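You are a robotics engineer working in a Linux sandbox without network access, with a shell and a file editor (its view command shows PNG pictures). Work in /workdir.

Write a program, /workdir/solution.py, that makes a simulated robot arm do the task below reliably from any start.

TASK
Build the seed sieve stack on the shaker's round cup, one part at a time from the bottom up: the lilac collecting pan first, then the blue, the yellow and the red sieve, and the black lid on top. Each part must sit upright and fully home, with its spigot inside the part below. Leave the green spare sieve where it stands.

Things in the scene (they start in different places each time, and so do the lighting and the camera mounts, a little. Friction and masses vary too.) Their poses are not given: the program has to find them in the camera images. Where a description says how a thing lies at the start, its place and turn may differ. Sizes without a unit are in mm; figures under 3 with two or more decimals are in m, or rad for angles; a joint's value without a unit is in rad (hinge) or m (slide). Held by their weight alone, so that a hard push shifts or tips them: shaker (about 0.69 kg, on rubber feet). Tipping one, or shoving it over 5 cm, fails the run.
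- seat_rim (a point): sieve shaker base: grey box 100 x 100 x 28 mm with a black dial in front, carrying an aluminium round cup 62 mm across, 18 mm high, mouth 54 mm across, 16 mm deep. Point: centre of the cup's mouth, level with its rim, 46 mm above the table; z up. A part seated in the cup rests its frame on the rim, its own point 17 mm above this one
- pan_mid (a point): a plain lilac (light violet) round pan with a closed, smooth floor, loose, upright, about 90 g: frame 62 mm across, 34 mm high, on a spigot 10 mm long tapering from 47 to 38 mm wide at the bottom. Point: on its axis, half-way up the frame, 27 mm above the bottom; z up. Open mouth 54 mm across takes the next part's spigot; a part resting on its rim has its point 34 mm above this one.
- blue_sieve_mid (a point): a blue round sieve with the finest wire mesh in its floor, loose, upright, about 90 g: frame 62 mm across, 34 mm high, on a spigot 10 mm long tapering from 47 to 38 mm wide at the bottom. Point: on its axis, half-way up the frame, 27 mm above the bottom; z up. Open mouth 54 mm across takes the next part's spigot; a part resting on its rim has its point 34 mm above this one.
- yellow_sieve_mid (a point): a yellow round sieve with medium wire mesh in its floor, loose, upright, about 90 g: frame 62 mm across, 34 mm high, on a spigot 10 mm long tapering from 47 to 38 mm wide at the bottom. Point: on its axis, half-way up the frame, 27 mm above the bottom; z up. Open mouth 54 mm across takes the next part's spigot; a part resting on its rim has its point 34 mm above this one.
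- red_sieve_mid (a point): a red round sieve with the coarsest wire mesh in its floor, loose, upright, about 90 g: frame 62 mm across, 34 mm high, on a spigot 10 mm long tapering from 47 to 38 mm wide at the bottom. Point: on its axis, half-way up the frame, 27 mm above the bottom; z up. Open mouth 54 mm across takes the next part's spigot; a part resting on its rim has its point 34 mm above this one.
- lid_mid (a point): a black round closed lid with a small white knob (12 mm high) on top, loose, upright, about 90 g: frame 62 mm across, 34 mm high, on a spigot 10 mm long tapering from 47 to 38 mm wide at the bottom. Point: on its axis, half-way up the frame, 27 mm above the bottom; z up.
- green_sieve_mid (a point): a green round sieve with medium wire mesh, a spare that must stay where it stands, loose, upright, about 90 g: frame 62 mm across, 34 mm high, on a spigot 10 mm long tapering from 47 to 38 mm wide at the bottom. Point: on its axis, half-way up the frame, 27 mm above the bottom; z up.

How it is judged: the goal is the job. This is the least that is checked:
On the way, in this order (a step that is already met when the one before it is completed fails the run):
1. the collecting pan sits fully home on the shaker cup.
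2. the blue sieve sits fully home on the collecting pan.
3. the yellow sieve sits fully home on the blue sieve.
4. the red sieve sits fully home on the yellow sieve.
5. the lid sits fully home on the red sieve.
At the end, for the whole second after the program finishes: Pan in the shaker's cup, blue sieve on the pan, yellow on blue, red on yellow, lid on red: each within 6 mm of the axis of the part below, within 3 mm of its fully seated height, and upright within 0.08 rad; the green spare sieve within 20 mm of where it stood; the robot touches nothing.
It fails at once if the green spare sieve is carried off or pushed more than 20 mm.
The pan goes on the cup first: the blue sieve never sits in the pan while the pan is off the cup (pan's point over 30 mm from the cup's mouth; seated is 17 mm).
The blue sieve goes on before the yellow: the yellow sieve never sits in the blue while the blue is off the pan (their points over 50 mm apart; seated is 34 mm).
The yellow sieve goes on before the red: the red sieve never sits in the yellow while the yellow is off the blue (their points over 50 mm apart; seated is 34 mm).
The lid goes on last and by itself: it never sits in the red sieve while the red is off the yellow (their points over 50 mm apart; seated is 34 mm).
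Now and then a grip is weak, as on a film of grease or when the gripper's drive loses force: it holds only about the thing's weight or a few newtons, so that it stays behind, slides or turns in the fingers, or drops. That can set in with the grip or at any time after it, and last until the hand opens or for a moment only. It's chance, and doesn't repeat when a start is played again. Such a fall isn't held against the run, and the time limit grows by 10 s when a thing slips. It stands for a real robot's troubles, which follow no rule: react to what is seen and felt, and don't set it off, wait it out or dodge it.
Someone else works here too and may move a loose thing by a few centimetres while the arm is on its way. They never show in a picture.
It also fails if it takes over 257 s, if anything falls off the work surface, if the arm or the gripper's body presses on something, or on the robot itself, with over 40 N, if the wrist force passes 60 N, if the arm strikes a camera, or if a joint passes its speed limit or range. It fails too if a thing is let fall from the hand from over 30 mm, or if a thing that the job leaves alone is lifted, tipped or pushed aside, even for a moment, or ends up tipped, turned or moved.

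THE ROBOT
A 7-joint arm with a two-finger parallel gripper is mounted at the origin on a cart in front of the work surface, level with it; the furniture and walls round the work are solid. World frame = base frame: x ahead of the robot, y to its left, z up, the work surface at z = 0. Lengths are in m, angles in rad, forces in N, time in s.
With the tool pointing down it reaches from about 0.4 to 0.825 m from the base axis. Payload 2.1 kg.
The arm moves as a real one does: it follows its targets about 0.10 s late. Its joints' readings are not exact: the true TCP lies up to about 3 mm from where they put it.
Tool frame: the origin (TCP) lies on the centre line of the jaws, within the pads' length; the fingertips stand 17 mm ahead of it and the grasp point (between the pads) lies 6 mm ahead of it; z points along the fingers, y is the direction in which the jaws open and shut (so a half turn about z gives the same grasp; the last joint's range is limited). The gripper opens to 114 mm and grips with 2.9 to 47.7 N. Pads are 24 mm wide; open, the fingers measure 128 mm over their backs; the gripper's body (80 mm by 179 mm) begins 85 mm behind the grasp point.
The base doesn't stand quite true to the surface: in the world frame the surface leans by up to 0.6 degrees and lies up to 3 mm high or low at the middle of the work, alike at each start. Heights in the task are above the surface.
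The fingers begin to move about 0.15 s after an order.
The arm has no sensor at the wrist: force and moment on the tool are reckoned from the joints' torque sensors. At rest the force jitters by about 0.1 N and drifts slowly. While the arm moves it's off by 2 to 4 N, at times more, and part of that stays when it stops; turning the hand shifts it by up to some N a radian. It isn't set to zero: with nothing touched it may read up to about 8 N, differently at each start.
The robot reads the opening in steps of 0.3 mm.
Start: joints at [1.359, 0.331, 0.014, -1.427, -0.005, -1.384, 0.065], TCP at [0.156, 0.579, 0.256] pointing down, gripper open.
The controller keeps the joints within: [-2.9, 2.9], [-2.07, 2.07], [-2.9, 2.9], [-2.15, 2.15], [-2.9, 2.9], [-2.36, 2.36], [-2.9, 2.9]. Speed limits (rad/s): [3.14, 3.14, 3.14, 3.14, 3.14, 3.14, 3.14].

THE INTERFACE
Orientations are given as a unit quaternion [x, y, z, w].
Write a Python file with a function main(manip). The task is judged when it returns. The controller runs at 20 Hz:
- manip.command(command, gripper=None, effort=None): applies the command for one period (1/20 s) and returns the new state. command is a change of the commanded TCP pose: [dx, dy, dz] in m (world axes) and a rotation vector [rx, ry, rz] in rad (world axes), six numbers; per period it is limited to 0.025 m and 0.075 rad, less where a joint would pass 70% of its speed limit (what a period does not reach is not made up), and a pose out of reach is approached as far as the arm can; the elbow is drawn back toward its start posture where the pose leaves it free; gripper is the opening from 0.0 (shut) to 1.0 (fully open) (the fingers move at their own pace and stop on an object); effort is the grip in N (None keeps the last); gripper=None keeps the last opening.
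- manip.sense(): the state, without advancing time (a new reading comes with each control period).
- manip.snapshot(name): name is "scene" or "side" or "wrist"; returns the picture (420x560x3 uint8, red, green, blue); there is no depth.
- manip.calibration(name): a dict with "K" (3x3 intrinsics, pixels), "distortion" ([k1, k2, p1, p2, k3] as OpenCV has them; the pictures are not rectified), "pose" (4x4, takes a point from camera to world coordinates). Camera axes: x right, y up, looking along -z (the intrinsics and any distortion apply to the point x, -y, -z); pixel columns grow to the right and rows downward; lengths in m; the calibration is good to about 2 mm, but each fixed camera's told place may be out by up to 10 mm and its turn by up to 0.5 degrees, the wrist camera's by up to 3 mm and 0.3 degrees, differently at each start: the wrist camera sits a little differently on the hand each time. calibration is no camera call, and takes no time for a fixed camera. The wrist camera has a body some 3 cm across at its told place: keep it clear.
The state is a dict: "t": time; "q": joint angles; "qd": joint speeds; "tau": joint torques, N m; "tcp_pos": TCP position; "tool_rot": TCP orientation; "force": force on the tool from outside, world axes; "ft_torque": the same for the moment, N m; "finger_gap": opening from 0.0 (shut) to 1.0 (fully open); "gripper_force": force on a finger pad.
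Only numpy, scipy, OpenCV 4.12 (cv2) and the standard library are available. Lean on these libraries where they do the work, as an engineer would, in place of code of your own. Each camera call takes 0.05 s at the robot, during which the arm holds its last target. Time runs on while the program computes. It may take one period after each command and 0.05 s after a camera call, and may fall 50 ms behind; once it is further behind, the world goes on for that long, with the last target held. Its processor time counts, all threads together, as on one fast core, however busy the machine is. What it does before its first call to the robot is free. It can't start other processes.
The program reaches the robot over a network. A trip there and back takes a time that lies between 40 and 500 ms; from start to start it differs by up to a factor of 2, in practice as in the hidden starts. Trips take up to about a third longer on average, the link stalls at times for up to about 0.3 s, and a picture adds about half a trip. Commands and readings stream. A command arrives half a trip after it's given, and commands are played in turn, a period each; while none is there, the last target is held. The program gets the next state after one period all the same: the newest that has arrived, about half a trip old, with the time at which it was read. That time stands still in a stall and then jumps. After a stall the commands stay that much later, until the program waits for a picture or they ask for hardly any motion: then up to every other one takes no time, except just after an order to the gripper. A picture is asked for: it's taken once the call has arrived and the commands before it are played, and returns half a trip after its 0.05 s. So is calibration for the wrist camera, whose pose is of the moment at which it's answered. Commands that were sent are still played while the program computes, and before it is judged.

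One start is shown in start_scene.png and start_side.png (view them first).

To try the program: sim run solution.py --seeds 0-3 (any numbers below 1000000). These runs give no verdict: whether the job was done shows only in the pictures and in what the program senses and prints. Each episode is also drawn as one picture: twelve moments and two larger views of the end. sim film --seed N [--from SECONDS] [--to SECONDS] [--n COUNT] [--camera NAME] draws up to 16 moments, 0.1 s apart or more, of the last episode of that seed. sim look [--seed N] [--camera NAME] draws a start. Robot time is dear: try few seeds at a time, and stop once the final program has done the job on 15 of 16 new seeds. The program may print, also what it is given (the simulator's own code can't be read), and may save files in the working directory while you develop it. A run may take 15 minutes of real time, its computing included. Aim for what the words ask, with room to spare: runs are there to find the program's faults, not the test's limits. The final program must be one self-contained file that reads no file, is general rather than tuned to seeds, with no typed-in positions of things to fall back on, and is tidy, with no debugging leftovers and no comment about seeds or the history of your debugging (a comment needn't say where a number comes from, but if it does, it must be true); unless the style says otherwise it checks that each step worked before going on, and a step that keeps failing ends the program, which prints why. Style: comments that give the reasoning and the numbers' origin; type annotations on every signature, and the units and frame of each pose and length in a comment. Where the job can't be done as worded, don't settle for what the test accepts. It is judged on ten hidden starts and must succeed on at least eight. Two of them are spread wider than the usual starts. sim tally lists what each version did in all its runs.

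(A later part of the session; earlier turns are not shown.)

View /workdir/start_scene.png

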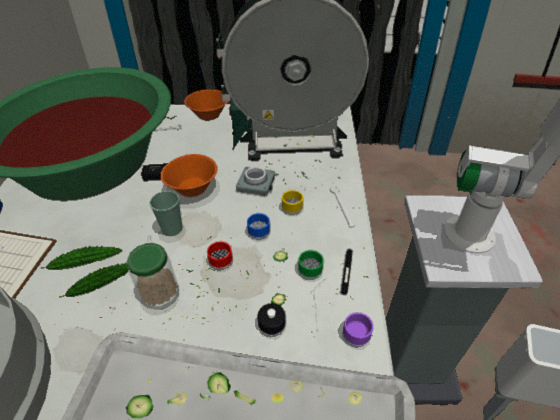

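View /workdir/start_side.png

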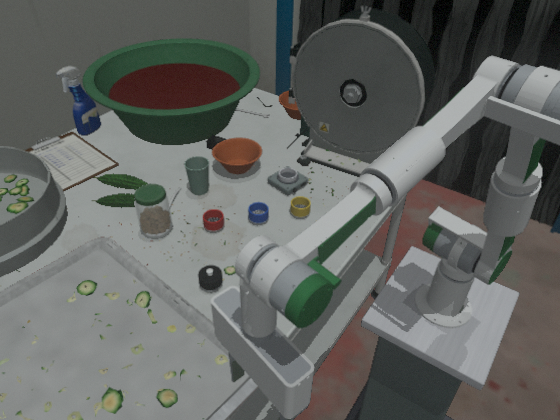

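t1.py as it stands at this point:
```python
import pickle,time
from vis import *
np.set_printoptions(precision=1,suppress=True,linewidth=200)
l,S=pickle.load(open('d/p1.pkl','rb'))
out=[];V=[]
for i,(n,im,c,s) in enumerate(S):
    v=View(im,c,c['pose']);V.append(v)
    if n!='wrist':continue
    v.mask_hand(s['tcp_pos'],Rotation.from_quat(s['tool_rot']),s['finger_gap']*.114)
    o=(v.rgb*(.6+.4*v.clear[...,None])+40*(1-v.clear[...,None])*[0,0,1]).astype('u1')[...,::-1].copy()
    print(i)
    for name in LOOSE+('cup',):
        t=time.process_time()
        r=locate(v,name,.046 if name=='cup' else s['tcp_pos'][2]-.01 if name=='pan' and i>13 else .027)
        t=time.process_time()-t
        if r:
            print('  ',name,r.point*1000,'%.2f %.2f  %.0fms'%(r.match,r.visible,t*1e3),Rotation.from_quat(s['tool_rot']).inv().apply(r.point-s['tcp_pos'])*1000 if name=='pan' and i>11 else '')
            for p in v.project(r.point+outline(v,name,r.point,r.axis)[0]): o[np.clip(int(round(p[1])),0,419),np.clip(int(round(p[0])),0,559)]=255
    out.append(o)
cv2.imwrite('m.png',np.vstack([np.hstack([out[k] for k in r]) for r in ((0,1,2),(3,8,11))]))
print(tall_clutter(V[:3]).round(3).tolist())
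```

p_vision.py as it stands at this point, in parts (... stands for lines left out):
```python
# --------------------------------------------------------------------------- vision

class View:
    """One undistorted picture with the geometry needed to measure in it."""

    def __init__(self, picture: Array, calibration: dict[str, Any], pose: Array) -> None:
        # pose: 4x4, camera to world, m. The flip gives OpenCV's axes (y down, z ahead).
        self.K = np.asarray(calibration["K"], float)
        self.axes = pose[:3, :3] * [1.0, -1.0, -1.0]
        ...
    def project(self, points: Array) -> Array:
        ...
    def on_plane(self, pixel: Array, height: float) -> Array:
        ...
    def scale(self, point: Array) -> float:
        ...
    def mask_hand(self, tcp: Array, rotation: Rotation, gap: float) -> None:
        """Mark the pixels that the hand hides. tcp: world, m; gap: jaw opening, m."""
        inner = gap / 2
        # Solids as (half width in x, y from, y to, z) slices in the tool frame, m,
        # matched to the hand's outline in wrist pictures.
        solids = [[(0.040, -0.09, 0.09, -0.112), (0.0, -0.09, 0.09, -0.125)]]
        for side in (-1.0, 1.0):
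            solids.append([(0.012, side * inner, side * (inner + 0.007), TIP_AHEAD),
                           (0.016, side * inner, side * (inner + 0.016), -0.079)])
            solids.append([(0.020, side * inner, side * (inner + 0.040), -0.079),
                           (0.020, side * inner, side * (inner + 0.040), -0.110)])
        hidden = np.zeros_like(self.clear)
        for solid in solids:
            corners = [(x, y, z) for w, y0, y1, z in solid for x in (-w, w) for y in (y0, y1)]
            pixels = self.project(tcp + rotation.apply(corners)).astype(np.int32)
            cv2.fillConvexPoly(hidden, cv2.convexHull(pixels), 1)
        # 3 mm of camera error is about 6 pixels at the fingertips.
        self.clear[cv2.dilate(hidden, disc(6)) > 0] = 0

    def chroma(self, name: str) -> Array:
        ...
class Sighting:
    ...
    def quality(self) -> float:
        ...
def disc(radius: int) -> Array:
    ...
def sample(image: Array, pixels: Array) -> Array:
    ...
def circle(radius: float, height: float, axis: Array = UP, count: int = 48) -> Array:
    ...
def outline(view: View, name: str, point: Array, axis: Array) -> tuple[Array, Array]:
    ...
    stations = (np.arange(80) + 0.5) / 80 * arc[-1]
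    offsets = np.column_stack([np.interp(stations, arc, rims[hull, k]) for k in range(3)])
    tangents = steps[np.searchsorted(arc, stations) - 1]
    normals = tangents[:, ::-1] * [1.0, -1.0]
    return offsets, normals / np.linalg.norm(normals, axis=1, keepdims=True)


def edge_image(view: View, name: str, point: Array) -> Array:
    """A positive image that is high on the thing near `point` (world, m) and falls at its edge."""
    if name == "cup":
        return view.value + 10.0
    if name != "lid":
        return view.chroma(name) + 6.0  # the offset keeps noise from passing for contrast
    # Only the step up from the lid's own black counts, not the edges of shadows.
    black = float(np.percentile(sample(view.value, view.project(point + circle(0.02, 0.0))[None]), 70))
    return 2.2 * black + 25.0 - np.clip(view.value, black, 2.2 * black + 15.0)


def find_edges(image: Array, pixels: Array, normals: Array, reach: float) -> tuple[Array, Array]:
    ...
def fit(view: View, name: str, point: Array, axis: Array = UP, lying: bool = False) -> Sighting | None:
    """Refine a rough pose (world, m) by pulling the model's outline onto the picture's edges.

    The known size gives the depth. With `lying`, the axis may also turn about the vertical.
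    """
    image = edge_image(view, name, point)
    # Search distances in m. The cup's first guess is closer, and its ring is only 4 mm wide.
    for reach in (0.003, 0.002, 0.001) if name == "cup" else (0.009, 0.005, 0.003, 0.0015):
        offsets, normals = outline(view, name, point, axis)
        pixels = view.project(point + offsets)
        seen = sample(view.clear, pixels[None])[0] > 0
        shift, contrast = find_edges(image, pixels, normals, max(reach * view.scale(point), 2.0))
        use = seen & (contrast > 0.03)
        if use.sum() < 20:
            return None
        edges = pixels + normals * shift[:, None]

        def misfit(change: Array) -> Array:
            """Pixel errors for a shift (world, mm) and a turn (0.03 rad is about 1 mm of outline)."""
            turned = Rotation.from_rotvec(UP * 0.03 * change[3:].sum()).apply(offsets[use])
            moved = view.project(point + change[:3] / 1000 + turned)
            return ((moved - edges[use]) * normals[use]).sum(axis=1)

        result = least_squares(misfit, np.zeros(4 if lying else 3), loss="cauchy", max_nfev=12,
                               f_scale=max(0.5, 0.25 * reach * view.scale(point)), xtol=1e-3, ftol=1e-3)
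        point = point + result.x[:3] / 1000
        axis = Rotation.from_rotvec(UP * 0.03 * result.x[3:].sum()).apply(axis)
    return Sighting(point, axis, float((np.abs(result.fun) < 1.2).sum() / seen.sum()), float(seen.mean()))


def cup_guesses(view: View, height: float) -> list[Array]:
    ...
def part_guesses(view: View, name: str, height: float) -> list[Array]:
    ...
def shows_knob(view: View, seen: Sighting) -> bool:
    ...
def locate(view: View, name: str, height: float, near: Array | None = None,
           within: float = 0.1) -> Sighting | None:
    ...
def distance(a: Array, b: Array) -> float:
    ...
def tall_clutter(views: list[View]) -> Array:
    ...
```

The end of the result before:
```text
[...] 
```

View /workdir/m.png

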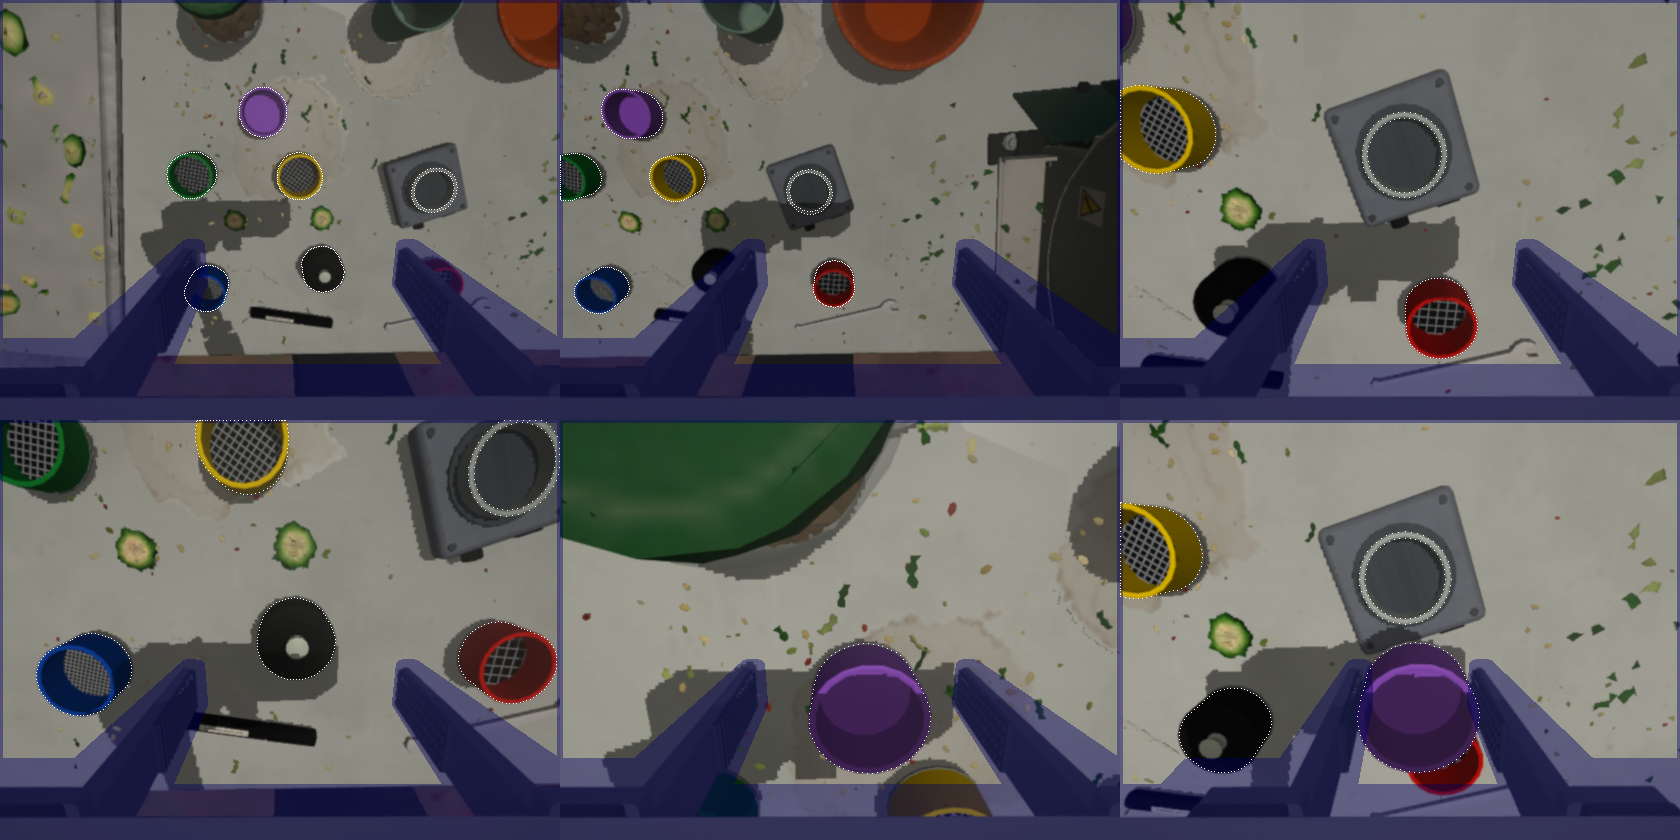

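```bash
cd /workdir; python3 - <<'E'
s=open('p_vision.py').read()
a=s.index('def edge_image');b=s.index('def fit(')
s=s[:a]+'''def edge_images(view: View, name: str, point: Array) -> tuple[Array, Array]:
    """Two images that fall at the edge of the thing near `point` (world, m).

    The first, logarithmic so that shadows leave it alone, picks the edge out. The second,
    linear, places it.
    """
    if name == "cup":
        return np.log(view.value + 10.0), view.value
    if name != "lid":
        chroma = view.chroma(name)
        return np.log(chroma + 6.0), chroma  # the offset keeps noise from passing for contrast
    # Only the step up from the lid's own black counts, not the edges of shadows.
    black = float(np.percentile(sample(view.value, view.project(point + circle(0.02, 0.0))[None]), 70))
    return -np.log(np.clip(view.value, black, 2.2 * black + 15.0) + 5.0), -view.value


def find_edges(images: tuple[Array, Array], pixels: Array, normals: Array,
               reach: float) -> tuple[Array, Array]:
    """The strongest fall within `reach` pixels along each normal: its offset and its contrast."""
    steps = np.arange(-np.ceil(reach) - 2.0, np.ceil(reach) + 2.1, 0.5)
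    picking, placing = (sample(i, pixels[:, None] + normals[:, None] * steps[:, None]) for i in images)
    contrast = -gaussian_filter1d(picking, 1.5, order=1)
    best = contrast[:, 4:-4].argmax(axis=1) + 4
    window = best[:, None] + np.arange(-4, 5)
    fall = np.maximum(np.take_along_axis(-np.gradient(placing, axis=1), window, 1), 1e-3) ** 2
    return (fall * steps[window]).sum(1) / fall.sum(1), contrast[np.arange(len(best)), best]


'''+s[b:]
s=s.replace("image = edge_image(view","images = edge_images(view").replace("find_edges(image, pixels, normals, max","find_edges(images, pixels, normals, max")
s=s.replace("""        edges = pixels + normals * shift[:, None]
""","""        edges = pixels + normals * (shift[:, None] + EDGE_BIAS)
""")
s=s.replace("class View:","""# Edges are found this many pixels inside the true outline: the correction makes far and
# near pictures of the same part agree on its height.
EDGE_BIAS = 0.25


class View:""")
s=s.replace("(0.040, -0.09, 0.09, -0.112), (0.0, -0.09, 0.09, -0.125)","(0.040, -0.09, 0.09, -0.115), (0.0, -0.09, 0.09, -0.125)")
open('p_vision.py','w').write(s)
E
cat p_head.py p_vision.py > vis.py; python3 t1.py | head -48
cat > p_arm.py <<'E'
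# --------------------------------------------------------------------------- motion

# Peak speeds, under the controller's 0.5 m/s and 1.5 rad/s so that no command is clipped.
FREE_SPEED = 0.35    # m/s
CARRY_SPEED = 0.25   # m/s
NEAR_SPEED = 0.06    # m/s, close to things
TURN_SPEED = 1.2     # rad/s
# Ample for a 0.9 N part, yet the pads slide well before a push reaches the wrist's 60 N.
GRIP_FORCE = 18.0    # N
BUMP_FORCE = 14.0    # N; motion alone shifts the reading by 2 to 4 N, at times more


def pointing_down(yaw: float) -> Rotation:
    """Tool to world, with the tool's z down and its x at `yaw` rad from world x."""
    return Rotation.from_euler("z", yaw) * Rotation.from_euler("x", np.pi)


def pose_matrix(state: dict[str, Any]) -> Array:
    """4x4, tool to world, m, as a state reads it."""
    pose = np.eye(4)
    pose[:3, :3] = Rotation.from_quat(state["tool_rot"]).as_matrix()
    pose[:3, 3] = state["tcp_pos"]
    return pose


class Arm:
    """Absolute moves on top of the controller's incremental commands."""

    def __init__(self, manip: Any) -> None:
        self.manip = manip
        self.lens = manip.calibration("wrist")
        self.state = manip.sense()
        # Camera to tool, m. It is fixed, which saves a network trip for each picture.
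        self.hand_eye = np.linalg.inv(pose_matrix(self.state)) @ self.lens["pose"]
        self.pos = self.tcp.copy()      # commanded TCP, world, m
        self.rot = self.tool_rotation   # commanded tool to world
        self.yaw = float(np.arctan2(*self.rot.apply([1.0, 0.0, 0.0])[1::-1]))  # rad, never wrapped

    @property
    def tcp(self) -> Array:
        """The TCP as last read, world, m."""
        return np.asarray(self.state["tcp_pos"], float)

    @property
    def tool_rotation(self) -> Rotation:
        """Tool to world as last read."""
        return Rotation.from_quat(self.state["tool_rot"])

    @property
    def gap(self) -> float:
        """Jaw opening as last read, m."""
        return float(self.state["finger_gap"]) * MAX_GAP

    def step(self, pos: Array, rot: Rotation) -> None:
        """Command one period toward a TCP pose (world, m)."""
        self.state = self.manip.command(np.append(pos - self.pos, (rot * self.rot.inv()).as_rotvec()))
        self.pos, self.rot = pos, rot

    def hold(self, seconds: float) -> None:
        """Keep the target for a time."""
        for _ in range(round(seconds / PERIOD)):
            self.step(self.pos, self.rot)

    def move(self, pos: Array, speed: float, yaw: float | None = None, bend: Array | None = None,
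             guarded: bool = False) -> None:
        """Move the TCP to `pos` (world, m), pointing down, with a smooth start and stop.

        bend: control point (x, y, z, yaw) of a curved route. guarded: stop at a bump.
        """
        start, end = np.append(self.pos, self.yaw), np.append(pos, self.yaw if yaw is None else yaw)
        bend = (start + end) / 2 if bend is None else bend
        # A quadratic curve is fastest at its ends; the smoothstep peaks at 1.5 times its mean.
        legs = np.array([bend - start, end - bend])
        length = np.linalg.norm(legs[:, :3], axis=1).sum()
        seconds = max(1.5 * length / speed, 1.7 * np.abs(legs[:, 3]).sum() / TURN_SPEED,
                      np.sqrt(6 * length / 1.0), 0.2)  # the last but one: at most 1 m/s^2
        u = np.linspace(0.0, 1.0, int(seconds / PERIOD) + 2)[1:]
        u = u * u * (3 - 2 * u)
        lean = (self.rot * pointing_down(self.yaw).inv()).as_rotvec()  # levelled out on the way
        calm = np.array(self.state["force"])
        for share, point in zip(u, curve(start, bend, end, u)):
            self.yaw = float(point[3])
            self.step(point[:3], Rotation.from_rotvec(lean * (1 - share)) * pointing_down(self.yaw))
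            if guarded and self.state["force"][2] - calm[2] > BUMP_FORCE:
                self.move(start[:3], CARRY_SPEED)
                raise Setback("the hand met something on the way down")

    def to_height(self, height: float, speed: float, guarded: bool = False) -> None:
        """Move straight up or down to TCP z = height (world, m)."""
        if abs(height - self.pos[2]) > 0.0005:
            self.move(np.append(self.pos[:2], height), speed, guarded=guarded)

    def set_jaws(self, gap: float, wait: bool = True) -> None:
        """Order an opening, m, and wait until the jaws have reached it or hold something."""
        self.state = self.manip.command(np.zeros(6), gripper=gap / MAX_GAP, effort=GRIP_FORCE)
        # 3 s covers the slowest link, a stall and the jaws' whole travel.
        for _ in range(round(3.0 / PERIOD) if wait else 0):
            self.hold(PERIOD)
            if abs(self.gap - gap) < 0.003 or (gap < self.gap and self.state["gripper_force"] > 0.5 * GRIP_FORCE):
                break

    def look(self) -> View:
        """Come to rest and take a wrist picture. The state is then up to date as well."""
        self.hold(0.35)
        picture = self.manip.snapshot("wrist")
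        self.state = self.manip.sense()
        # The controller's own target cannot be read, so ours is drawn toward the resting
        # pose; half-way each time, which averages out the joints' friction.
        self.pos = self.pos + 0.5 * (self.tcp - self.pos)
        self.rot = Rotation.from_rotvec(0.5 * (self.tool_rotation * self.rot.inv()).as_rotvec()) * self.rot
        view = View(picture, self.lens, pose_matrix(self.state) @ self.hand_eye)
        view.mask_hand(self.tcp, self.tool_rotation, self.gap)
        return view

    def touch_down(self, height: float) -> None:
        """Lower a held part until it is felt to rest, which is expected at TCP z = height (world, m)."""
        self.to_height(height + 0.002, 0.03, guarded=True)
        self.hold(0.3)
        calm = self.state["force"][2]
        # The force arrives up to 0.7 s late, so creep, and never far past the expected height.
        while self.pos[2] > height - 0.002 and self.state["force"][2] - calm < 5.0:
            self.step(self.pos - UP * 0.003 * PERIOD, self.rot)


def curve(start: Array, bend: Array, end: Array, shares: Array) -> Array:
    """Points of a quadratic Bezier curve, at shares of 0 to 1 of the way."""
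    u = shares[:, None]
    return (1 - u) ** 2 * start + 2 * u * (1 - u) * bend + u ** 2 * end


E
cat > p_plan.py <<'E'
# --------------------------------------------------------------------------- clearance

OPEN_GAP = 0.096      # m; 17 mm clear of the frame on each side
HELD_GAP = 2 * FRAME_R
REACH = (0.41, 0.80)  # m from the base axis, a little inside the arm's limits
YAW_RANGE = 2.3       # rad either side of straight out; the last joint ends at 2.9


def clearances(poses: Array, obstacles: Array, gap: float) -> Array:
    """Horizontal room, m, between the hand in each pose and each obstacle.

    poses: rows of TCP (x, y, z, yaw); obstacles: upright cylinders, rows of
    (x, y, radius, top, weight); both in the world, m. gap: jaw opening, m.
    """
    # Boxes in the tool frame: centre x, half length in x and in y, and height of the
    # underside over the TCP. They are the fingertips, fingers, body and wrist camera.
    boxes = [(0.0, 0.012, gap / 2 + 0.010, -TIP_AHEAD), (0.0, 0.020, gap / 2 + 0.020, 0.030),
             (0.0, 0.040, 0.090, 0.079), (0.070, 0.030, 0.028, 0.125)]
    if gap == HELD_GAP:
        boxes.append((0.0, FRAME_R, FRAME_R, -GRASP_AHEAD - MID_HEIGHT))
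    dx, dy = obstacles[:, 0] - poses[:, :1], obstacles[:, 1] - poses[:, 1:2]
    cos, sin = np.cos(poses[:, 3:]), np.sin(poses[:, 3:])
    along, across = dx * cos + dy * sin, np.abs(dy * cos - dx * sin)
    room = np.full(dx.shape, np.inf)
    for centre, half_x, half_y, underside in boxes:
        apart = np.hypot(np.maximum(np.abs(along - centre) - half_x, 0), np.maximum(across - half_y, 0))
        level = obstacles[:, 3] + 0.008 > poses[:, 2:3] + underside
        room = np.minimum(room, np.where(level, apart - obstacles[:, 2], np.inf))
    return room


def crowding(poses: Array, obstacles: Array, gap: float) -> Array:
    """A cost for each pose, as in `clearances`: 0 with 30 mm of room all round, 1 for a touch."""
    shortfall = np.maximum(1 - clearances(poses, obstacles, gap) / 0.03, 0)
    radius = np.hypot(poses[:, 0], poses[:, 1])
    out_of_reach = np.maximum(np.maximum(REACH[0] - radius, radius - REACH[1]), 0) / 0.03
    return shortfall ** 3 @ obstacles[:, 4] + out_of_reach ** 2


def overflight(poses: Array, obstacles: Array) -> Array:
    """A cost for each pose of a held part that, if dropped there, would land on something."""
    apart = np.hypot(obstacles[:, 0] - poses[:, :1], obstacles[:, 1] - poses[:, 1:2])
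    return np.clip(1 - (apart - obstacles[:, 2]) / (FRAME_R + 0.012), 0, 1) @ obstacles[:, 4]


def yaw_choices(point: Array) -> Array:
    """The yaws, rad, that the last joint allows over a world point."""
    return np.arctan2(point[1], point[0]) + np.linspace(-YAW_RANGE, YAW_RANGE, 47)


def best_bend(start: Array, end: Array, obstacles: Array, gap: float) -> Array:
    """The control point of the least crowded curve between two world poses (x, y, z, yaw)."""
    sideways = np.array([start[1] - end[1], end[0] - start[0], 0.0, 0.0])
    sideways /= max(np.linalg.norm(sideways), 0.05)
    turn = np.array([0.0, 0.0, 0.0, end[3] - start[3]])

    def cost(bend: Array) -> float:
        """Crowding along the route, plus a little for a detour."""
        poses = curve(start, bend, end, np.linspace(0.0, 1.0, 17))
        risk = crowding(poses, obstacles, gap)
        if gap == HELD_GAP:
            risk = risk + 0.15 * overflight(poses, obstacles)
        return float(risk.sum() + 4.0 * ((bend - (start + end) / 2) ** 2 @ [1, 1, 1, 0.003]))

    return min(((start + end) / 2 + sideways * detour + turn * lead
                for detour in np.linspace(-0.28, 0.28, 15) for lead in (-0.5, 0.0, 0.5)), key=cost)


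E
cat > p_job.py <<'E'
# --------------------------------------------------------------------------- the job

# TCP poses (world, m) from which the wrist camera covers the arm's reach over the table.
SURVEY = ((0.50, 0.28, 0.33), (0.68, 0.18, 0.33), (0.68, -0.14, 0.33), (0.52, -0.18, 0.33))
HOVER = 0.060       # m, TCP over a part's mid: the fingertips clear even the lid's knob by 14 mm
CARRY_HEIGHT = 0.10  # m, TCP: a held spigot passes 11 mm over the lid's knob
STAND_OFF = 0.095   # m from the stack: its whole rim is in view, and the held part is not over it
CROSSING = 0.026    # m above the seat: the 10 mm spigot crosses the rim with 16 mm to spare
ATTEMPTS = 5


class Job:
    """What is known of the scene, and the steps that build the stack."""

    def __init__(self, manip: Any) -> None:
        self.arm = Arm(manip)
        # Taken while the arm is still out of the way; it helps to outline the clutter.
        lens = manip.calibration("scene")
        self.overview = View(manip.snapshot("scene"), lens, np.asarray(lens["pose"]))
        self.loose: dict[str, Sighting] = {}  # parts that are not on the stack
        self.clutter = np.zeros((0, 2))       # world (x, y), m
        self.rim = np.zeros(3)                # world, m: centre of the stack's top rim
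        self.top = "cup"                      # whose rim that is

    # ---- the scene

    def obstacles(self, but: str) -> Array:
        """Everything except one part, as cylinders for `clearances` (world, m)."""
        rows = [(*s.point[:2], FRAME_R, s.point[2] + HALF_FRAME + KNOB_HEIGHT * (name == "lid"), 1.0)
                for name, s in self.loose.items() if name != but]
        rows += [(*self.rim[:2], FRAME_R, self.rim[2], 2.0), (*self.rim[:2], SHAKER_R, 0.028, 0.5)]
        # The clutter is many points, each uncertain, and its height is not known.
        return np.array(rows + [(x, y, 0.006, 1.0, 0.05) for x, y in self.clutter])

    def travel(self, name: str, end: Array, height: float, holding: bool = False) -> None:
        """Go to the world pose `end` (x, y, z, yaw), crossing at TCP z = height, m."""
        arm = self.arm
        speed = CARRY_SPEED if holding else FREE_SPEED
        start, over = np.array([*arm.pos[:2], height, arm.yaw]), np.array([*end[:2], height, end[3]])
        bend = best_bend(start, over, self.obstacles(name), HELD_GAP if holding else OPEN_GAP)
        arm.to_height(height, speed)
        arm.move(over[:3], speed, over[3], bend)
        arm.to_height(end[2], speed)

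    def clear_height(self) -> float:
        """TCP z (world, m) at which the fingertips pass 25 mm over the stack and the parts."""
        return max(self.rim[2], 0.07) + TIP_AHEAD + 0.025

    def survey_views(self) -> list[View]:
        """Pictures of the whole work area from above."""
        views = []
        if self.arm.pos[2] < 0.25:
            self.arm.to_height(SURVEY[0][2], FREE_SPEED)
        for pos in SURVEY:
            self.arm.move(np.array(pos), FREE_SPEED, 0.0)
            views.append(self.arm.look())
        return views

    def survey(self) -> None:
        """Find the cup, the parts and the clutter."""
        views = self.survey_views()
        for name in ("cup",) + LOOSE:
            height = CUP_HEIGHT if name == "cup" else MID_HEIGHT
            found = [(s, view) for view in views if (s := locate(view, name, height))]
            if not found and name != "green":
                raise GiveUp(f"{name}: not found on the table")
            if found:
                seen, view = max(found, key=lambda pair: pair[0].quality)
                # From this far the known height gives a better depth than the size does.
                seen.point = view.on_plane(view.project(seen.point), height)
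                self.loose[name] = seen
        points = tall_clutter(views + [self.overview])
        for seen in self.loose.values():  # the things themselves are not clutter
            points = points[np.linalg.norm(points - seen.point[:2], axis=1) > 0.06]
        self.clutter = points
        self.rim = self.loose.pop("cup").point

    def update_neighbours(self, view: View, but: str) -> None:
        """Follow the other loose parts, in case they were moved."""
        for name, old in self.loose.items():
            if name != but and distance(old.point, self.arm.pos) < 0.18:
                seen = locate(view, name, old.point[2], old.point)
                if seen and seen.quality > 0.6:
                    self.loose[name] = seen

    def search(self, name: str) -> None:
        """Find a part that is not where it was thought to be."""
        arm = self.arm
        arm.to_height(max(self.clear_height(), 0.24), FREE_SPEED)
        view = arm.look()
        seen = locate(view, name, self.rim[2] + HALF_FRAME, self.rim + UP * HALF_FRAME, 0.04)
        seen = seen or locate(view, name, MID_HEIGHT)
        if not seen:
            found = [s for view in self.survey_views() if (s := locate(view, name, MID_HEIGHT))]
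            seen = max(found, key=lambda s: s.quality, default=None)
        if not seen:
            raise GiveUp(f"{name}: not found upright on the table")
        self.loose[name] = seen

    # ---- picking

    def grasp_yaw(self, name: str) -> float:
        """The yaw, rad, that leaves the hand most room round a part."""
        point = self.loose[name].point
        yaws = yaw_choices(point)
        poses = np.column_stack([np.tile(point + UP * GRASP_AHEAD, (len(yaws), 1)), yaws])
        obstacles = self.obstacles(name)
        best = np.argmin(crowding(poses, obstacles, OPEN_GAP) + 0.02 * (yaws - self.arm.yaw) ** 2
                         + 0.01 * (yaws - yaws.mean()) ** 2)
        return float(yaws[best])

    def measure(self, name: str) -> float:
        """Measure a loose part from where the hand is; returns how far off it was, m."""
        view, old = self.arm.look(), self.loose[name].point
        seen = locate(view, name, old[2], old)
        if not seen:
            raise Setback("not seen where it was")
        self.loose[name] = seen
        self.update_neighbours(view, name)
        return distance(seen.point, old)

    def straddle(self, name: str) -> None:
        """Bring the open jaws down round a part, following it if it is moved."""
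        arm = self.arm
        for _ in range(4):
            point, yaw = self.loose[name].point, self.grasp_yaw(name)
            close = distance(point, arm.pos) < 0.06 and abs(yaw - arm.yaw) < 0.15
            hover = np.append(point + UP * HOVER, yaw)
            self.travel(name, hover, hover[2] if close else max(self.clear_height(), hover[2]))
            if self.measure(name) > 0.012:
                continue
            # Pause with the tips just inside the rim's level: readings come too late to stop
            # a full descent onto a part that was moved at the last moment.
            point = self.loose[name].point
            arm.move(point + UP * (HALF_FRAME + TIP_AHEAD - 0.002), NEAR_SPEED, guarded=True)
            if self.measure(name) < 0.008:
                arm.move(self.loose[name].point + UP * GRASP_AHEAD, NEAR_SPEED, guarded=True)
                return
            arm.to_height(hover[2], CARRY_SPEED)
        raise Setback("it does not stay in place")

    def in_hand(self, view: View, name: str) -> Array:
        """Where the held part's mid is, in the tool frame, m."""
        arm = self.arm
        expected = arm.tcp + arm.tool_rotation.apply(UP * GRASP_AHEAD)
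        seen = locate(view, name, expected[2], expected, 0.03) if abs(arm.gap - HELD_GAP) < 0.004 else None
        if not seen:
            raise Setback("it slipped out of the jaws")
        return arm.tool_rotation.inv().apply(seen.point - arm.tcp)

    def pick(self, name: str) -> None:
        """Grip a part, and see that it comes up with the hand."""
        arm = self.arm
        self.straddle(name)
        grasp_height = arm.pos[2]
        arm.set_jaws(0.0)
        if abs(arm.gap - HELD_GAP) > 0.004:
            raise Setback(f"the jaws shut to {arm.gap * 1000:.0f} mm, not on the frame")
        arm.to_height(grasp_height + 0.018, NEAR_SPEED)
        slide = self.in_hand(arm.look(), name)[2] - GRASP_AHEAD
        if slide > 0.005:
            arm.touch_down(grasp_height + min(slide, 0.018))
            raise Setback(f"it slid {slide * 1000:.0f} mm in the jaws")

    # ---- placing

    def staging_pose(self, name: str) -> Array:
        """The world pose (x, y, z, yaw) beside the stack from which a held part goes on."""
        arm, yaws = self.arm, yaw_choices(self.rim)
        seated = np.column_stack([np.tile(self.rim + UP * (HALF_FRAME + GRASP_AHEAD), (len(yaws), 1)), yaws])
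        staged = seated + [0.0, 0.0, CROSSING, 0.0]
        staged[:, :2] -= STAND_OFF * np.column_stack([np.cos(yaws), np.sin(yaws)])
        obstacles = self.obstacles(name)
        others = obstacles[np.linalg.norm(obstacles[:, :2] - self.rim[:2], axis=1) > 1e-6]
        cost = (crowding(seated, others, OPEN_GAP) + crowding(staged, others, HELD_GAP)
                + 0.5 * overflight(staged, others) + 0.02 * (yaws - arm.yaw) ** 2
                + 0.02 * (yaws - yaws.mean()) ** 2 + np.linalg.norm(staged[:, :2] - arm.pos[:2], axis=1))
        staged[:, 2] = np.maximum(staged[:, 2], CARRY_HEIGHT)
        return staged[np.argmin(cost)]

    def find_rim(self, view: View) -> None:
        """Measure the top of the stack afresh."""
        below = 0.0 if self.top == "cup" else HALF_FRAME
        seen = locate(view, self.top, self.rim[2] - below, self.rim - UP * below, 0.06)
        if not seen:
            raise Setback(f"the top of the stack ({self.top}) is not to be seen")
        self.rim = seen.point + UP * below

    def seat_for(self, held: Array) -> Array:
        """The TCP position (world, m) that seats a part whose mid is at `held` (tool, m)."""
        return self.rim + UP * HALF_FRAME - self.arm.tool_rotation.apply(held)

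    def place(self, name: str) -> None:
        """Carry the held part to the stack and set it into the top rim."""
        arm = self.arm
        # Low, so that a dropped part lands upright; only the hand's body must clear the stack.
        self.travel(name, self.staging_pose(name), max(CARRY_HEIGHT, self.rim[2] - 0.055), holding=True)
        view = arm.look()
        held = self.in_hand(view, name)
        self.find_rim(view)
        over = self.seat_for(held) + UP * CROSSING
        if over[2] > arm.pos[2] + 0.004:
            arm.to_height(over[2], CARRY_SPEED)
        arm.move(over, 0.15)
        seat = self.seat_for(self.in_hand(arm.look(), name))
        arm.move(np.append(seat[:2], arm.pos[2]), NEAR_SPEED)
        arm.touch_down(seat[2])
        arm.set_jaws(OPEN_GAP)
        self.loose[name].point = self.rim + UP * HALF_FRAME
        arm.to_height(self.rim[2] + HALF_FRAME + HOVER, 0.12)
        self.measure(name)

    def is_seated(self, name: str) -> bool:
        """Whether a part was last seen fully home on the top rim.

        A seated spigot has 3.5 mm of play; one that rests on the rim is at least 8 mm
        off the axis and up to 10 mm high.
        """
        offset = self.loose[name].point - self.rim - UP * HALF_FRAME
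        return bool(np.linalg.norm(offset[:2]) < 0.0055 and abs(offset[2]) < 0.005)

    def let_go(self, name: str) -> None:
        """Empty the hand after a setback, setting down whatever it still holds."""
        arm = self.arm
        arm.look()
        origin = self.loose[name].point
        if 0.005 < arm.gap < OPEN_GAP - 0.01 and arm.pos[2] > origin[2] + GRASP_AHEAD + 0.02:
            slide = 0.0
            self.travel(name, np.append(origin + UP * HOVER, arm.yaw), max(arm.pos[2], CARRY_HEIGHT), holding=True)
            arm.touch_down(origin[2] + GRASP_AHEAD + slide)
        arm.set_jaws(OPEN_GAP)

    def stack(self, name: str) -> None:
        """Put one part on the stack, trying again after a setback."""
        for _ in range(ATTEMPTS):
            try:
                if not self.is_seated(name):
                    self.pick(name)
                    self.place(name)
                if self.is_seated(name):
                    self.rim, self.top = self.loose.pop(name).point + UP * HALF_FRAME, name
                    print(f"{name}: seated at {self.arm.state['t']:.0f} s")
                    return
                print(f"{name}: not fully home")
            except Setback as setback:
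                print(f"{name}: {setback}")
                self.let_go(name)
                self.search(name)
        raise GiveUp(f"{name}: not seated after {ATTEMPTS} attempts")


def main(manip: Any) -> None:
    """Build the stack; if a step keeps failing, stop and say why."""
    job = Job(manip)
    try:
        job.survey()
        job.arm.set_jaws(OPEN_GAP, wait=False)
        for name in ORDER:
            job.stack(name)
        print("The stack is complete.")
    except GiveUp as reason:
        print(f"Stopped: {reason}")
E
cat > tail.py <<'E'

# ======== dev recorder
import pickle as _pk, os as _os, time as _tm
_main=main; _L={'states':[],'views':[],'ev':[]}
np.set_printoptions(precision=1,suppress=True,linewidth=200)
class _M:
    def __init__(s,m): s.m=m
    def command(s,c,**k):
        r=s.m.command(c,**k); _L['states'].append((np.array(c),k,r)); return r
    def sense(s): return s.m.sense()
    def calibration(s,n):
        c=s.m.calibration(n); _L['cal_'+n]=c; return c
    def snapshot(s,n):
        im=s.m.snapshot(n); _L['views'].append((n,im,s.m.sense())); return im
def _wrap(cls,fn,show):
    f=getattr(cls,fn)
    def g(self,*a,**k):
        r=f(self,*a,**k); x=show(self,a,r)
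        if x: _L['ev'].append('%.1f v%d %s %s'%(_L['states'][-1][2]['t'],len(_L['views'])-1,fn,x))
        return r
    setattr(cls,fn,g)
_wrap(Job,'in_hand',lambda s,a,r:f"{a[1]} {r*1e3}")
_wrap(Job,'find_rim',lambda s,a,r:f"{s.rim*1e3} yaw {s.arm.yaw:.2f}")
_wrap(Job,'measure',lambda s,a,r:f"{a[0]} {s.loose[a[0]].point*1e3} m{s.loose[a[0]].match:.2f} v{s.loose[a[0]].visible:.2f} d{r*1e3:.1f} yaw {s.arm.yaw:.2f} ax {s.loose[a[0]].axis}")
_wrap(Job,'search',lambda s,a,r:f"{a[0]} {s.loose[a[0]]}")
_wrap(Job,'is_seated',lambda s,a,r:r and f"{(s.loose[a[0]].point-s.rim-UP*.017)*1e3}")
_wrap(Job,'survey',lambda s,a,r:_L.update(clutter=s.clutter,he=s.arm.hand_eye,loose={k:v.point for k,v in s.loose.items()},rim=s.rim) or f"{ {k:v.point*1e3 for k,v in s.loose.items()} } {s.rim*1e3}")
_wrap(Arm,'touch_down',lambda s,a,r:f"exp {a[0]*1e3:.1f} cmd {s.pos[2]*1e3:.1f}")
#HOOK
def main(m):
    try: _main(_M(m))
    finally:
        k=0
        while _os.path.exists(f'd/r{k}.pkl'): k+=1
        k=f'{int(abs(_L["cal_scene"]["pose"][0,3])*1e6)%100000}'
        _pk.dump(_L,open(f'd/r{k}.pkl','wb')); print('saved',k)
E
cat > build.sh <<'E'
cat p_head.py p_vision.py p_arm.py p_plan.py p_job.py > solution.py; cat solution.py tail.py > dev.py
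E
sh build.sh; sim run dev.py --seeds 3
```

```text
1
   pan [669.7 182.8  24.9] 1.00 1.00  19ms 
   blue [408.3 274.9  19.2] 1.00 0.56  15ms 
   yellow [584.  134.1  20.8] 1.00 1.00  12ms 
   lid [442.2  97.5  22.6] 1.00 1.00  41ms 
   green [585.5 285.1  18.2] 0.96 1.00  12ms 
   cup [567.  -48.9  42.4] 1.00 1.00  57ms 
2
   pan [668.2 187.9  21. ] 1.00 1.00  16ms 
   blue [405.8 281.4  17.9] 1.00 1.00  13ms 
   yellow [583.3 137.9  23.2] 1.00 1.00  13ms 
   red [417.  -78.8  20.9] 1.00 1.00  12ms 
   green [584.  290.4  19.9] 1.00 0.57  16ms 
   cup [565.4 -47.   42.8] 0.89 1.00  57ms 
5
   yellow [584.8 137.5  26.5] 1.00 0.74  11ms 
   red [417.9 -79.5  22.9] 1.00 1.00  11ms 
   cup [566.3 -47.1  45.3] 1.00 1.00  70ms 
6
   blue [411.6 277.1  24. ] 1.00 1.00  11ms 
   yellow [587.3 136.1  27. ] 0.92 0.60  14ms 
   red [420.7 -81.3  22.5] 1.00 0.99  11ms 
   lid [443.9  98.6  25. ] 1.00 1.00  42ms 
   cup [568.6 -47.4  45.5] 0.97 0.83  55ms 
7
   blue [411.9 276.9  24.1] 1.00 0.80  11ms 
   red [421.5 -79.2  26.3] 0.98 0.55  14ms 
   lid [443.7  98.9  25.2] 1.00 1.00  17ms 
8
   pan [669.6 182.7  27.6] 1.00 1.00  15ms 
   yellow [585.2 134.4  27.2] 1.00 1.00  11ms 
   green [585.2 284.7  25.9] 1.00 1.00  11ms 
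   cup [566.2 -50.1  44.6] 0.95 0.46  56ms 
9
   pan [668.8 180.8  26.5] 1.00 1.00  14ms 
   yellow [583.5 132.4  25.8] 0.98 0.80  10ms 
10
   pan [668.5 181.4  26.8] 1.00 1.00  14ms 
   yellow [584.7 133.4  29.1] 1.00 0.56  15ms 
12
   pan [668.5 181.3  27.4] 1.00 1.00  16ms [-9.1  3.3 10.1]
13
   pan [668.9 186.6  27.2] 1.00 0.66  14ms [-8.6 -2.4 10.2]
14
   pan [669.1 186.9 104.5] 1.00 0.65  14ms [-8.5 -2.3 10.1]
15
   pan [504.1 -53.  104.4] 1.00 0.66  14ms [-8.6 -2.4 10.2]
   yellow [584.9 136.5  28.5] 1.00 0.59  14ms 
seed 3: ran (127.87 s, 1.95 s of it while the program computed)
  peaks (forces smoothed over 0.04 s; joint_speed as a share of its limit): {'wrist_N': 6.31, 'joint_speed': 0.21}; upsets: ['pan was moved 25 mm at 14.8 s']
  printed:
    pan: seated at 37 s
    blue: seated at 60 s
    yellow: seated at 80 s
    red: seated at 102 s
    lid: seated at 126 s
    The stack is complete.
    saved 70711
seed 3 drawn, picture: /workdir/pics/film_3_3.png
1 run
```

```bash
cd /workdir; cat > ev.py <<'E'
import pickle,sys
for k in sys.argv[1:]:
    L=pickle.load(open(f'd/r{k}.pkl','rb'));print('\n'.join(L['ev']))
E
python3 ev.py 70711; python3 -c "
import pickle,numpy as np
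np.set_printoptions(precision=1,suppress=True)
L=pickle.load(open('d/r70711.pkl','rb'))
z=0
for c,k,s in L['states']:
    z+=c[2]
    if 31.5<s['t']<36 or 55<s['t']<58.5: print(round(s['t'],2),round(z*1e3,1),round(s['tcp_pos'][2]*1e3,1),s['force'],round(s['finger_gap']*114))
" | awk 'NR%2'
```

View /workdir/pics/film_3_3.png

```text
10.4 v4 survey {'pan': array([466.4, 306.4,  27. ]), 'blue': array([680.8, 206.1,  27. ]), 'yellow': array([501.3, -54.5,  27. ]), 'red': array([566.1,  39.4,  27. ]), 'lid': array([568.1, 277. ,  27. ]), 'green': array([467. , 172.3,  27. ])} [ 399.1 -267.3   46. ]
16.1 v5 measure pan [451.9 327.1  27.4] m1.00 v0.84 d25.3 yaw 0.18 ax [0. 0. 1.]
17.8 v6 measure pan [453.7 326.3  28.3] m1.00 v1.00 d1.9 yaw 0.33 ax [0. 0. 1.]
19.7 v7 measure pan [452.5 326.4  27.6] m1.00 v1.00 d1.2 yaw 0.33 ax [0. 0. 1.]
23.1 v8 in_hand pan [ 0.1 -0.3  6. ]
27.8 v9 in_hand pan [ 0.2 -0.3  5.9]
27.8 v9 find_rim [ 403.5 -268.2   45.4] yaw -1.59
30.1 v10 in_hand pan [ 0.2 -0.2  5.8]
34.0 v10 touch_down exp 68.2 cmd 66.1
36.1 v11 measure pan [ 403.5 -269.    61.1] m1.00 v1.00 d0.8 yaw -1.59 ax [0. 0. 1.]
36.1 v11 is_seated [-0.1 -0.8 -1.3]
40.5 v12 measure blue [680.3 205.6  27.7] m1.00 v1.00 d0.7 yaw -0.61 ax [0. 0. 1.]
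42.4 v13 measure blue [680.5 205.2  28.4] m1.00 v1.00 d0.4 yaw -0.61 ax [0. 0. 1.]
45.7 v14 in_hand blue [-0.4 -0.3  6.3]
51.3 v15 in_hand blue [-0.5 -0.3  6.3]
51.3 v15 find_rim [ 403.7 -270.5   78.2] yaw -1.69
53.5 v16 in_hand blue [-0.5 -0.3  6.3]
57.4 v16 touch_down exp 101.5 cmd 99.5
59.5 v17 measure blue [ 403.3 -271.1   94.7] m1.00 v1.00 d0.8 yaw -1.69 ax [0. 0. 1.]
59.5 v17 is_seated [-0.4 -0.7 -0.5]
62.8 v18 measure yellow [503.3 -52.   25.9] m1.00 v1.00 d3.3 yaw -1.21 ax [0. 0. 1.]
64.7 v19 measure yellow [503.3 -52.1  26.3] m1.00 v1.00 d0.1 yaw -1.21 ax [0. 0. 1.]
68.0 v20 in_hand yellow [-0.3 -0.3  6.2]
71.4 v21 in_hand yellow [-0.4 -0.3  6.5]
71.4 v21 find_rim [ 403.6 -272.8  112.5] yaw -1.69
73.6 v22 in_hand yellow [-0.5 -0.3  6.6]
77.5 v22 touch_down exp 136.1 cmd 134.0
79.5 v23 measure yellow [ 403.1 -273.2  128.6] m1.00 v1.00 d0.6 yaw -1.69 ax [0. 0. 1.]
79.5 v23 is_seated [-0.4 -0.4 -0.9]
83.2 v24 measure red [563.7  40.2  26.3] m1.00 v1.00 d2.5 yaw -1.13 ax [0. 0. 1.]
85.5 v25 measure red [563.9  40.2  26.9] m1.00 v1.00 d0.1 yaw -1.13 ax [0. 0. 1.]
88.7 v26 in_hand red [-0.1 -0.4  6.1]
93.0 v27 in_hand red [-0.2 -0.3  6. ]
93.0 v27 find_rim [ 403.6 -274.7  146.7] yaw -1.60
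95.2 v28 in_hand red [-0.2 -0.3  6.1]
99.2 v28 touch_down exp 169.8 cmd 167.7
101.2 v29 measure red [ 408.5 -274.9  162.2] m1.00 v1.00 d4.9 yaw -1.60 ax [0. 0. 1.]
101.2 v29 is_seated [ 4.9 -0.2 -1.5]
106.1 v30 measure lid [568.4 276.9  26.2] m0.99 v1.00 d2.3 yaw -0.95 ax [0. 0. 1.]
108.0 v31 measure lid [567.9 277.1  26.5] m0.99 v1.00 d0.6 yaw -0.95 ax [0. 0. 1.]
111.4 v32 in_hand lid [-0.7 -0.2  6.5]
117.1 v33 in_hand lid [-0.4 -0.2  6.3]
117.1 v33 find_rim [ 409.1 -276.5  180.4] yaw -1.59
119.5 v34 in_hand lid [-0.9 -0.3  7.1]
123.4 v34 touch_down exp 204.5 cmd 202.4
125.4 v35 measure lid [ 408.7 -277.2  194.8] m0.96 v1.00 d0.8 yaw -1.59 ax [0. 0. 1.]
125.4 v35 is_seated [-0.4 -0.7 -2.6]
31.52 -167.2 94.2 [-0.5 -1.8 -0.5] 63
31.62 -169.8 94.2 [-0.5 -2.2 -0.3] 63
31.73 -172.7 94.2 [-0.3 -2.4 -0.1] 63
31.83 -175.6 93.7 [-0.9 -3.  -0.2] 63
31.91 -178.3 92.8 [-0.4 -2.5 -0.8] 63
32.02 -180.9 90.8 [ 0.1 -1.2 -0. ] 63
32.11 -183.0 89.1 [-0.6 -2.  -0.1] 63
32.2 -184.5 87.3 [-0.8 -1.2 -1.1] 63
32.33 -185.4 84.4 [-2.1 -3.3 -0.9] 63
32.4 -185.5 82.0 [-2.6 -3.3 -0.1] 63
32.52 -185.5 78.0 [-2.7 -3.9 -0.1] 63
32.62 -185.5 75.2 [-2.3 -3.6  0. ] 63
32.73 -185.6 72.9 [-1.1 -2.7  1.4] 63
32.83 -185.9 71.2 [-0.7 -3.5  1.4] 63
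32.92 -186.2 70.2 [-0.2 -2.9  1.4] 63
33.01 -186.5 69.6 [-0.4 -2.1  1.8] 63
33.12 -186.8 69.0 [-0.2 -1.2  2.3] 63
33.23 -187.1 68.6 [-0.2 -1.5  0.9] 63
33.33 -187.4 68.8 [ 0.1 -1.8  0.8] 63
33.42 -187.7 68.9 [-0.4 -2.6  0.8] 63
33.52 -188.0 68.9 [-0.5 -2.5  0.1] 63
33.62 -188.3 68.8 [-1.  -2.3 -0.2] 63
33.73 -188.6 68.6 [-0.9 -1.9 -0.4] 63
33.82 -188.9 68.4 [-0.8 -2.  -0.5] 63
33.92 -189.2 68.1 [-0.7 -2.  -0.5] 63
34.02 -189.5 67.8 [-1.3 -1.7 -0.7] 63
34.12 -189.5 67.5 [-0.4 -2.  -0.2] 63
34.23 -189.5 67.4 [-0.4 -1.7  0.8] 63
34.3 -189.5 67.3 [-0.3 -1.6  1.2] 63
34.42 -189.5 67.2 [-0.4 -1.   2.6] 63
34.52 -189.5 67.1 [-0.3 -1.   4.2] 63
34.62 -189.5 67.1 [-0.3 -1.1  5.1] 63
34.73 -189.5 66.7 [ 0.  -1.6  1.1] 64
34.83 -189.5 65.6 [ 0.3 -0.9  1.4] 76
34.92 -189.5 65.4 [-0.2 -1.7  1. ] 88
35.0 -188.8 65.4 [-0.4 -2.1  0.5] 94
35.12 -183.7 65.6 [-0.7 -2.2  0.4] 96
35.22 -175.0 65.7 [-0.5 -2.   0.3] 96
35.33 -164.2 65.8 [-1.  -2.4  0.5] 96
35.42 -153.1 65.9 [-1.  -2.3  0.7] 96
35.52 -143.2 66.0 [-1.  -2.3  0.5] 96
35.63 -136.1 66.9 [ 0.3 -4.2 -0.4] 96
35.73 -133.3 70.9 [ 0.8 -3.8 -0.2] 96
35.82 -133.3 78.1 [-0.1 -1.1 -0.8] 96
35.92 -133.3 90.2 [-2.2 -0.9 -0.8] 96
55.01 -136.7 127.3 [-1.  -3.6  0.9] 62
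55.12 -139.5 127.3 [-0.7 -3.1  0.8] 62
55.21 -142.4 126.9 [-0.6 -2.7  0.7] 62
55.33 -145.2 125.6 [-1.4 -3.8  1.8] 62
55.42 -147.7 124.2 [-2.  -2.8  0.8] 62
55.5 -149.8 123.0 [-3.2 -3.4  0. ] 62
55.6 -151.3 121.1 [-2.6 -3.3  1.9] 62
55.7 -152.2 118.0 [-1.9 -3.2  1.6] 62
55.82 -152.3 114.2 [-1.6 -2.3  1. ] 62
55.92 -152.3 110.8 [-1.2 -2.6  1. ] 62
56.02 -152.3 108.1 [-1.  -3.   1.4] 62
56.12 -152.4 106.1 [-1.2 -4.1  0.4] 62
56.22 -152.7 104.4 [-1.9 -3.4 -0.1] 62
56.31 -153.0 103.6 [-0.6 -4.2 -1.8] 62
56.43 -153.3 103.0 [ 0.1 -4.5 -1.8] 62
56.52 -153.6 102.7 [-0.2 -4.3 -1.5] 62
56.6 -153.9 102.5 [ 0.2 -3.7 -1. ] 62
56.73 -154.2 102.0 [ 0.3 -3.5 -0.7] 62
56.82 -154.5 101.7 [-0.1 -3.3 -0.6] 62
56.91 -154.8 101.7 [ 0.1 -3.9 -0.5] 62
57.02 -155.1 101.8 [-0.2 -4.1 -0.4] 62
57.1 -155.4 101.7 [-0.  -4.4 -0.3] 62
57.23 -155.7 101.5 [ 0.3 -3.5  0.2] 62
57.32 -156.0 101.3 [ 0.1 -3.1 -0.3] 62
57.41 -156.3 101.1 [ 0.2 -3.1 -0.4] 62
57.52 -156.3 100.9 [ 0.2 -3.3  1.1] 62
57.62 -156.3 100.8 [ 0.2 -3.1  2.2] 62
57.73 -156.3 100.8 [ 0.3 -3.2  3.4] 62
57.81 -156.3 100.8 [ 0.5 -3.2  4.8] 62
57.91 -156.3 100.7 [ 0.5 -3.1  6.4] 62
58.02 -156.3 100.7 [ 0.4 -3.2  7.8] 62
58.12 -156.3 100.3 [-0.8 -2.8  2.2] 63
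58.22 -156.3 99.2 [-1.4 -1.6  1.8] 74
58.32 -156.3 99.1 [-1.2 -1.5  1.9] 87
58.42 -156.3 99.0 [-1.3 -1.8  1.3] 95
```

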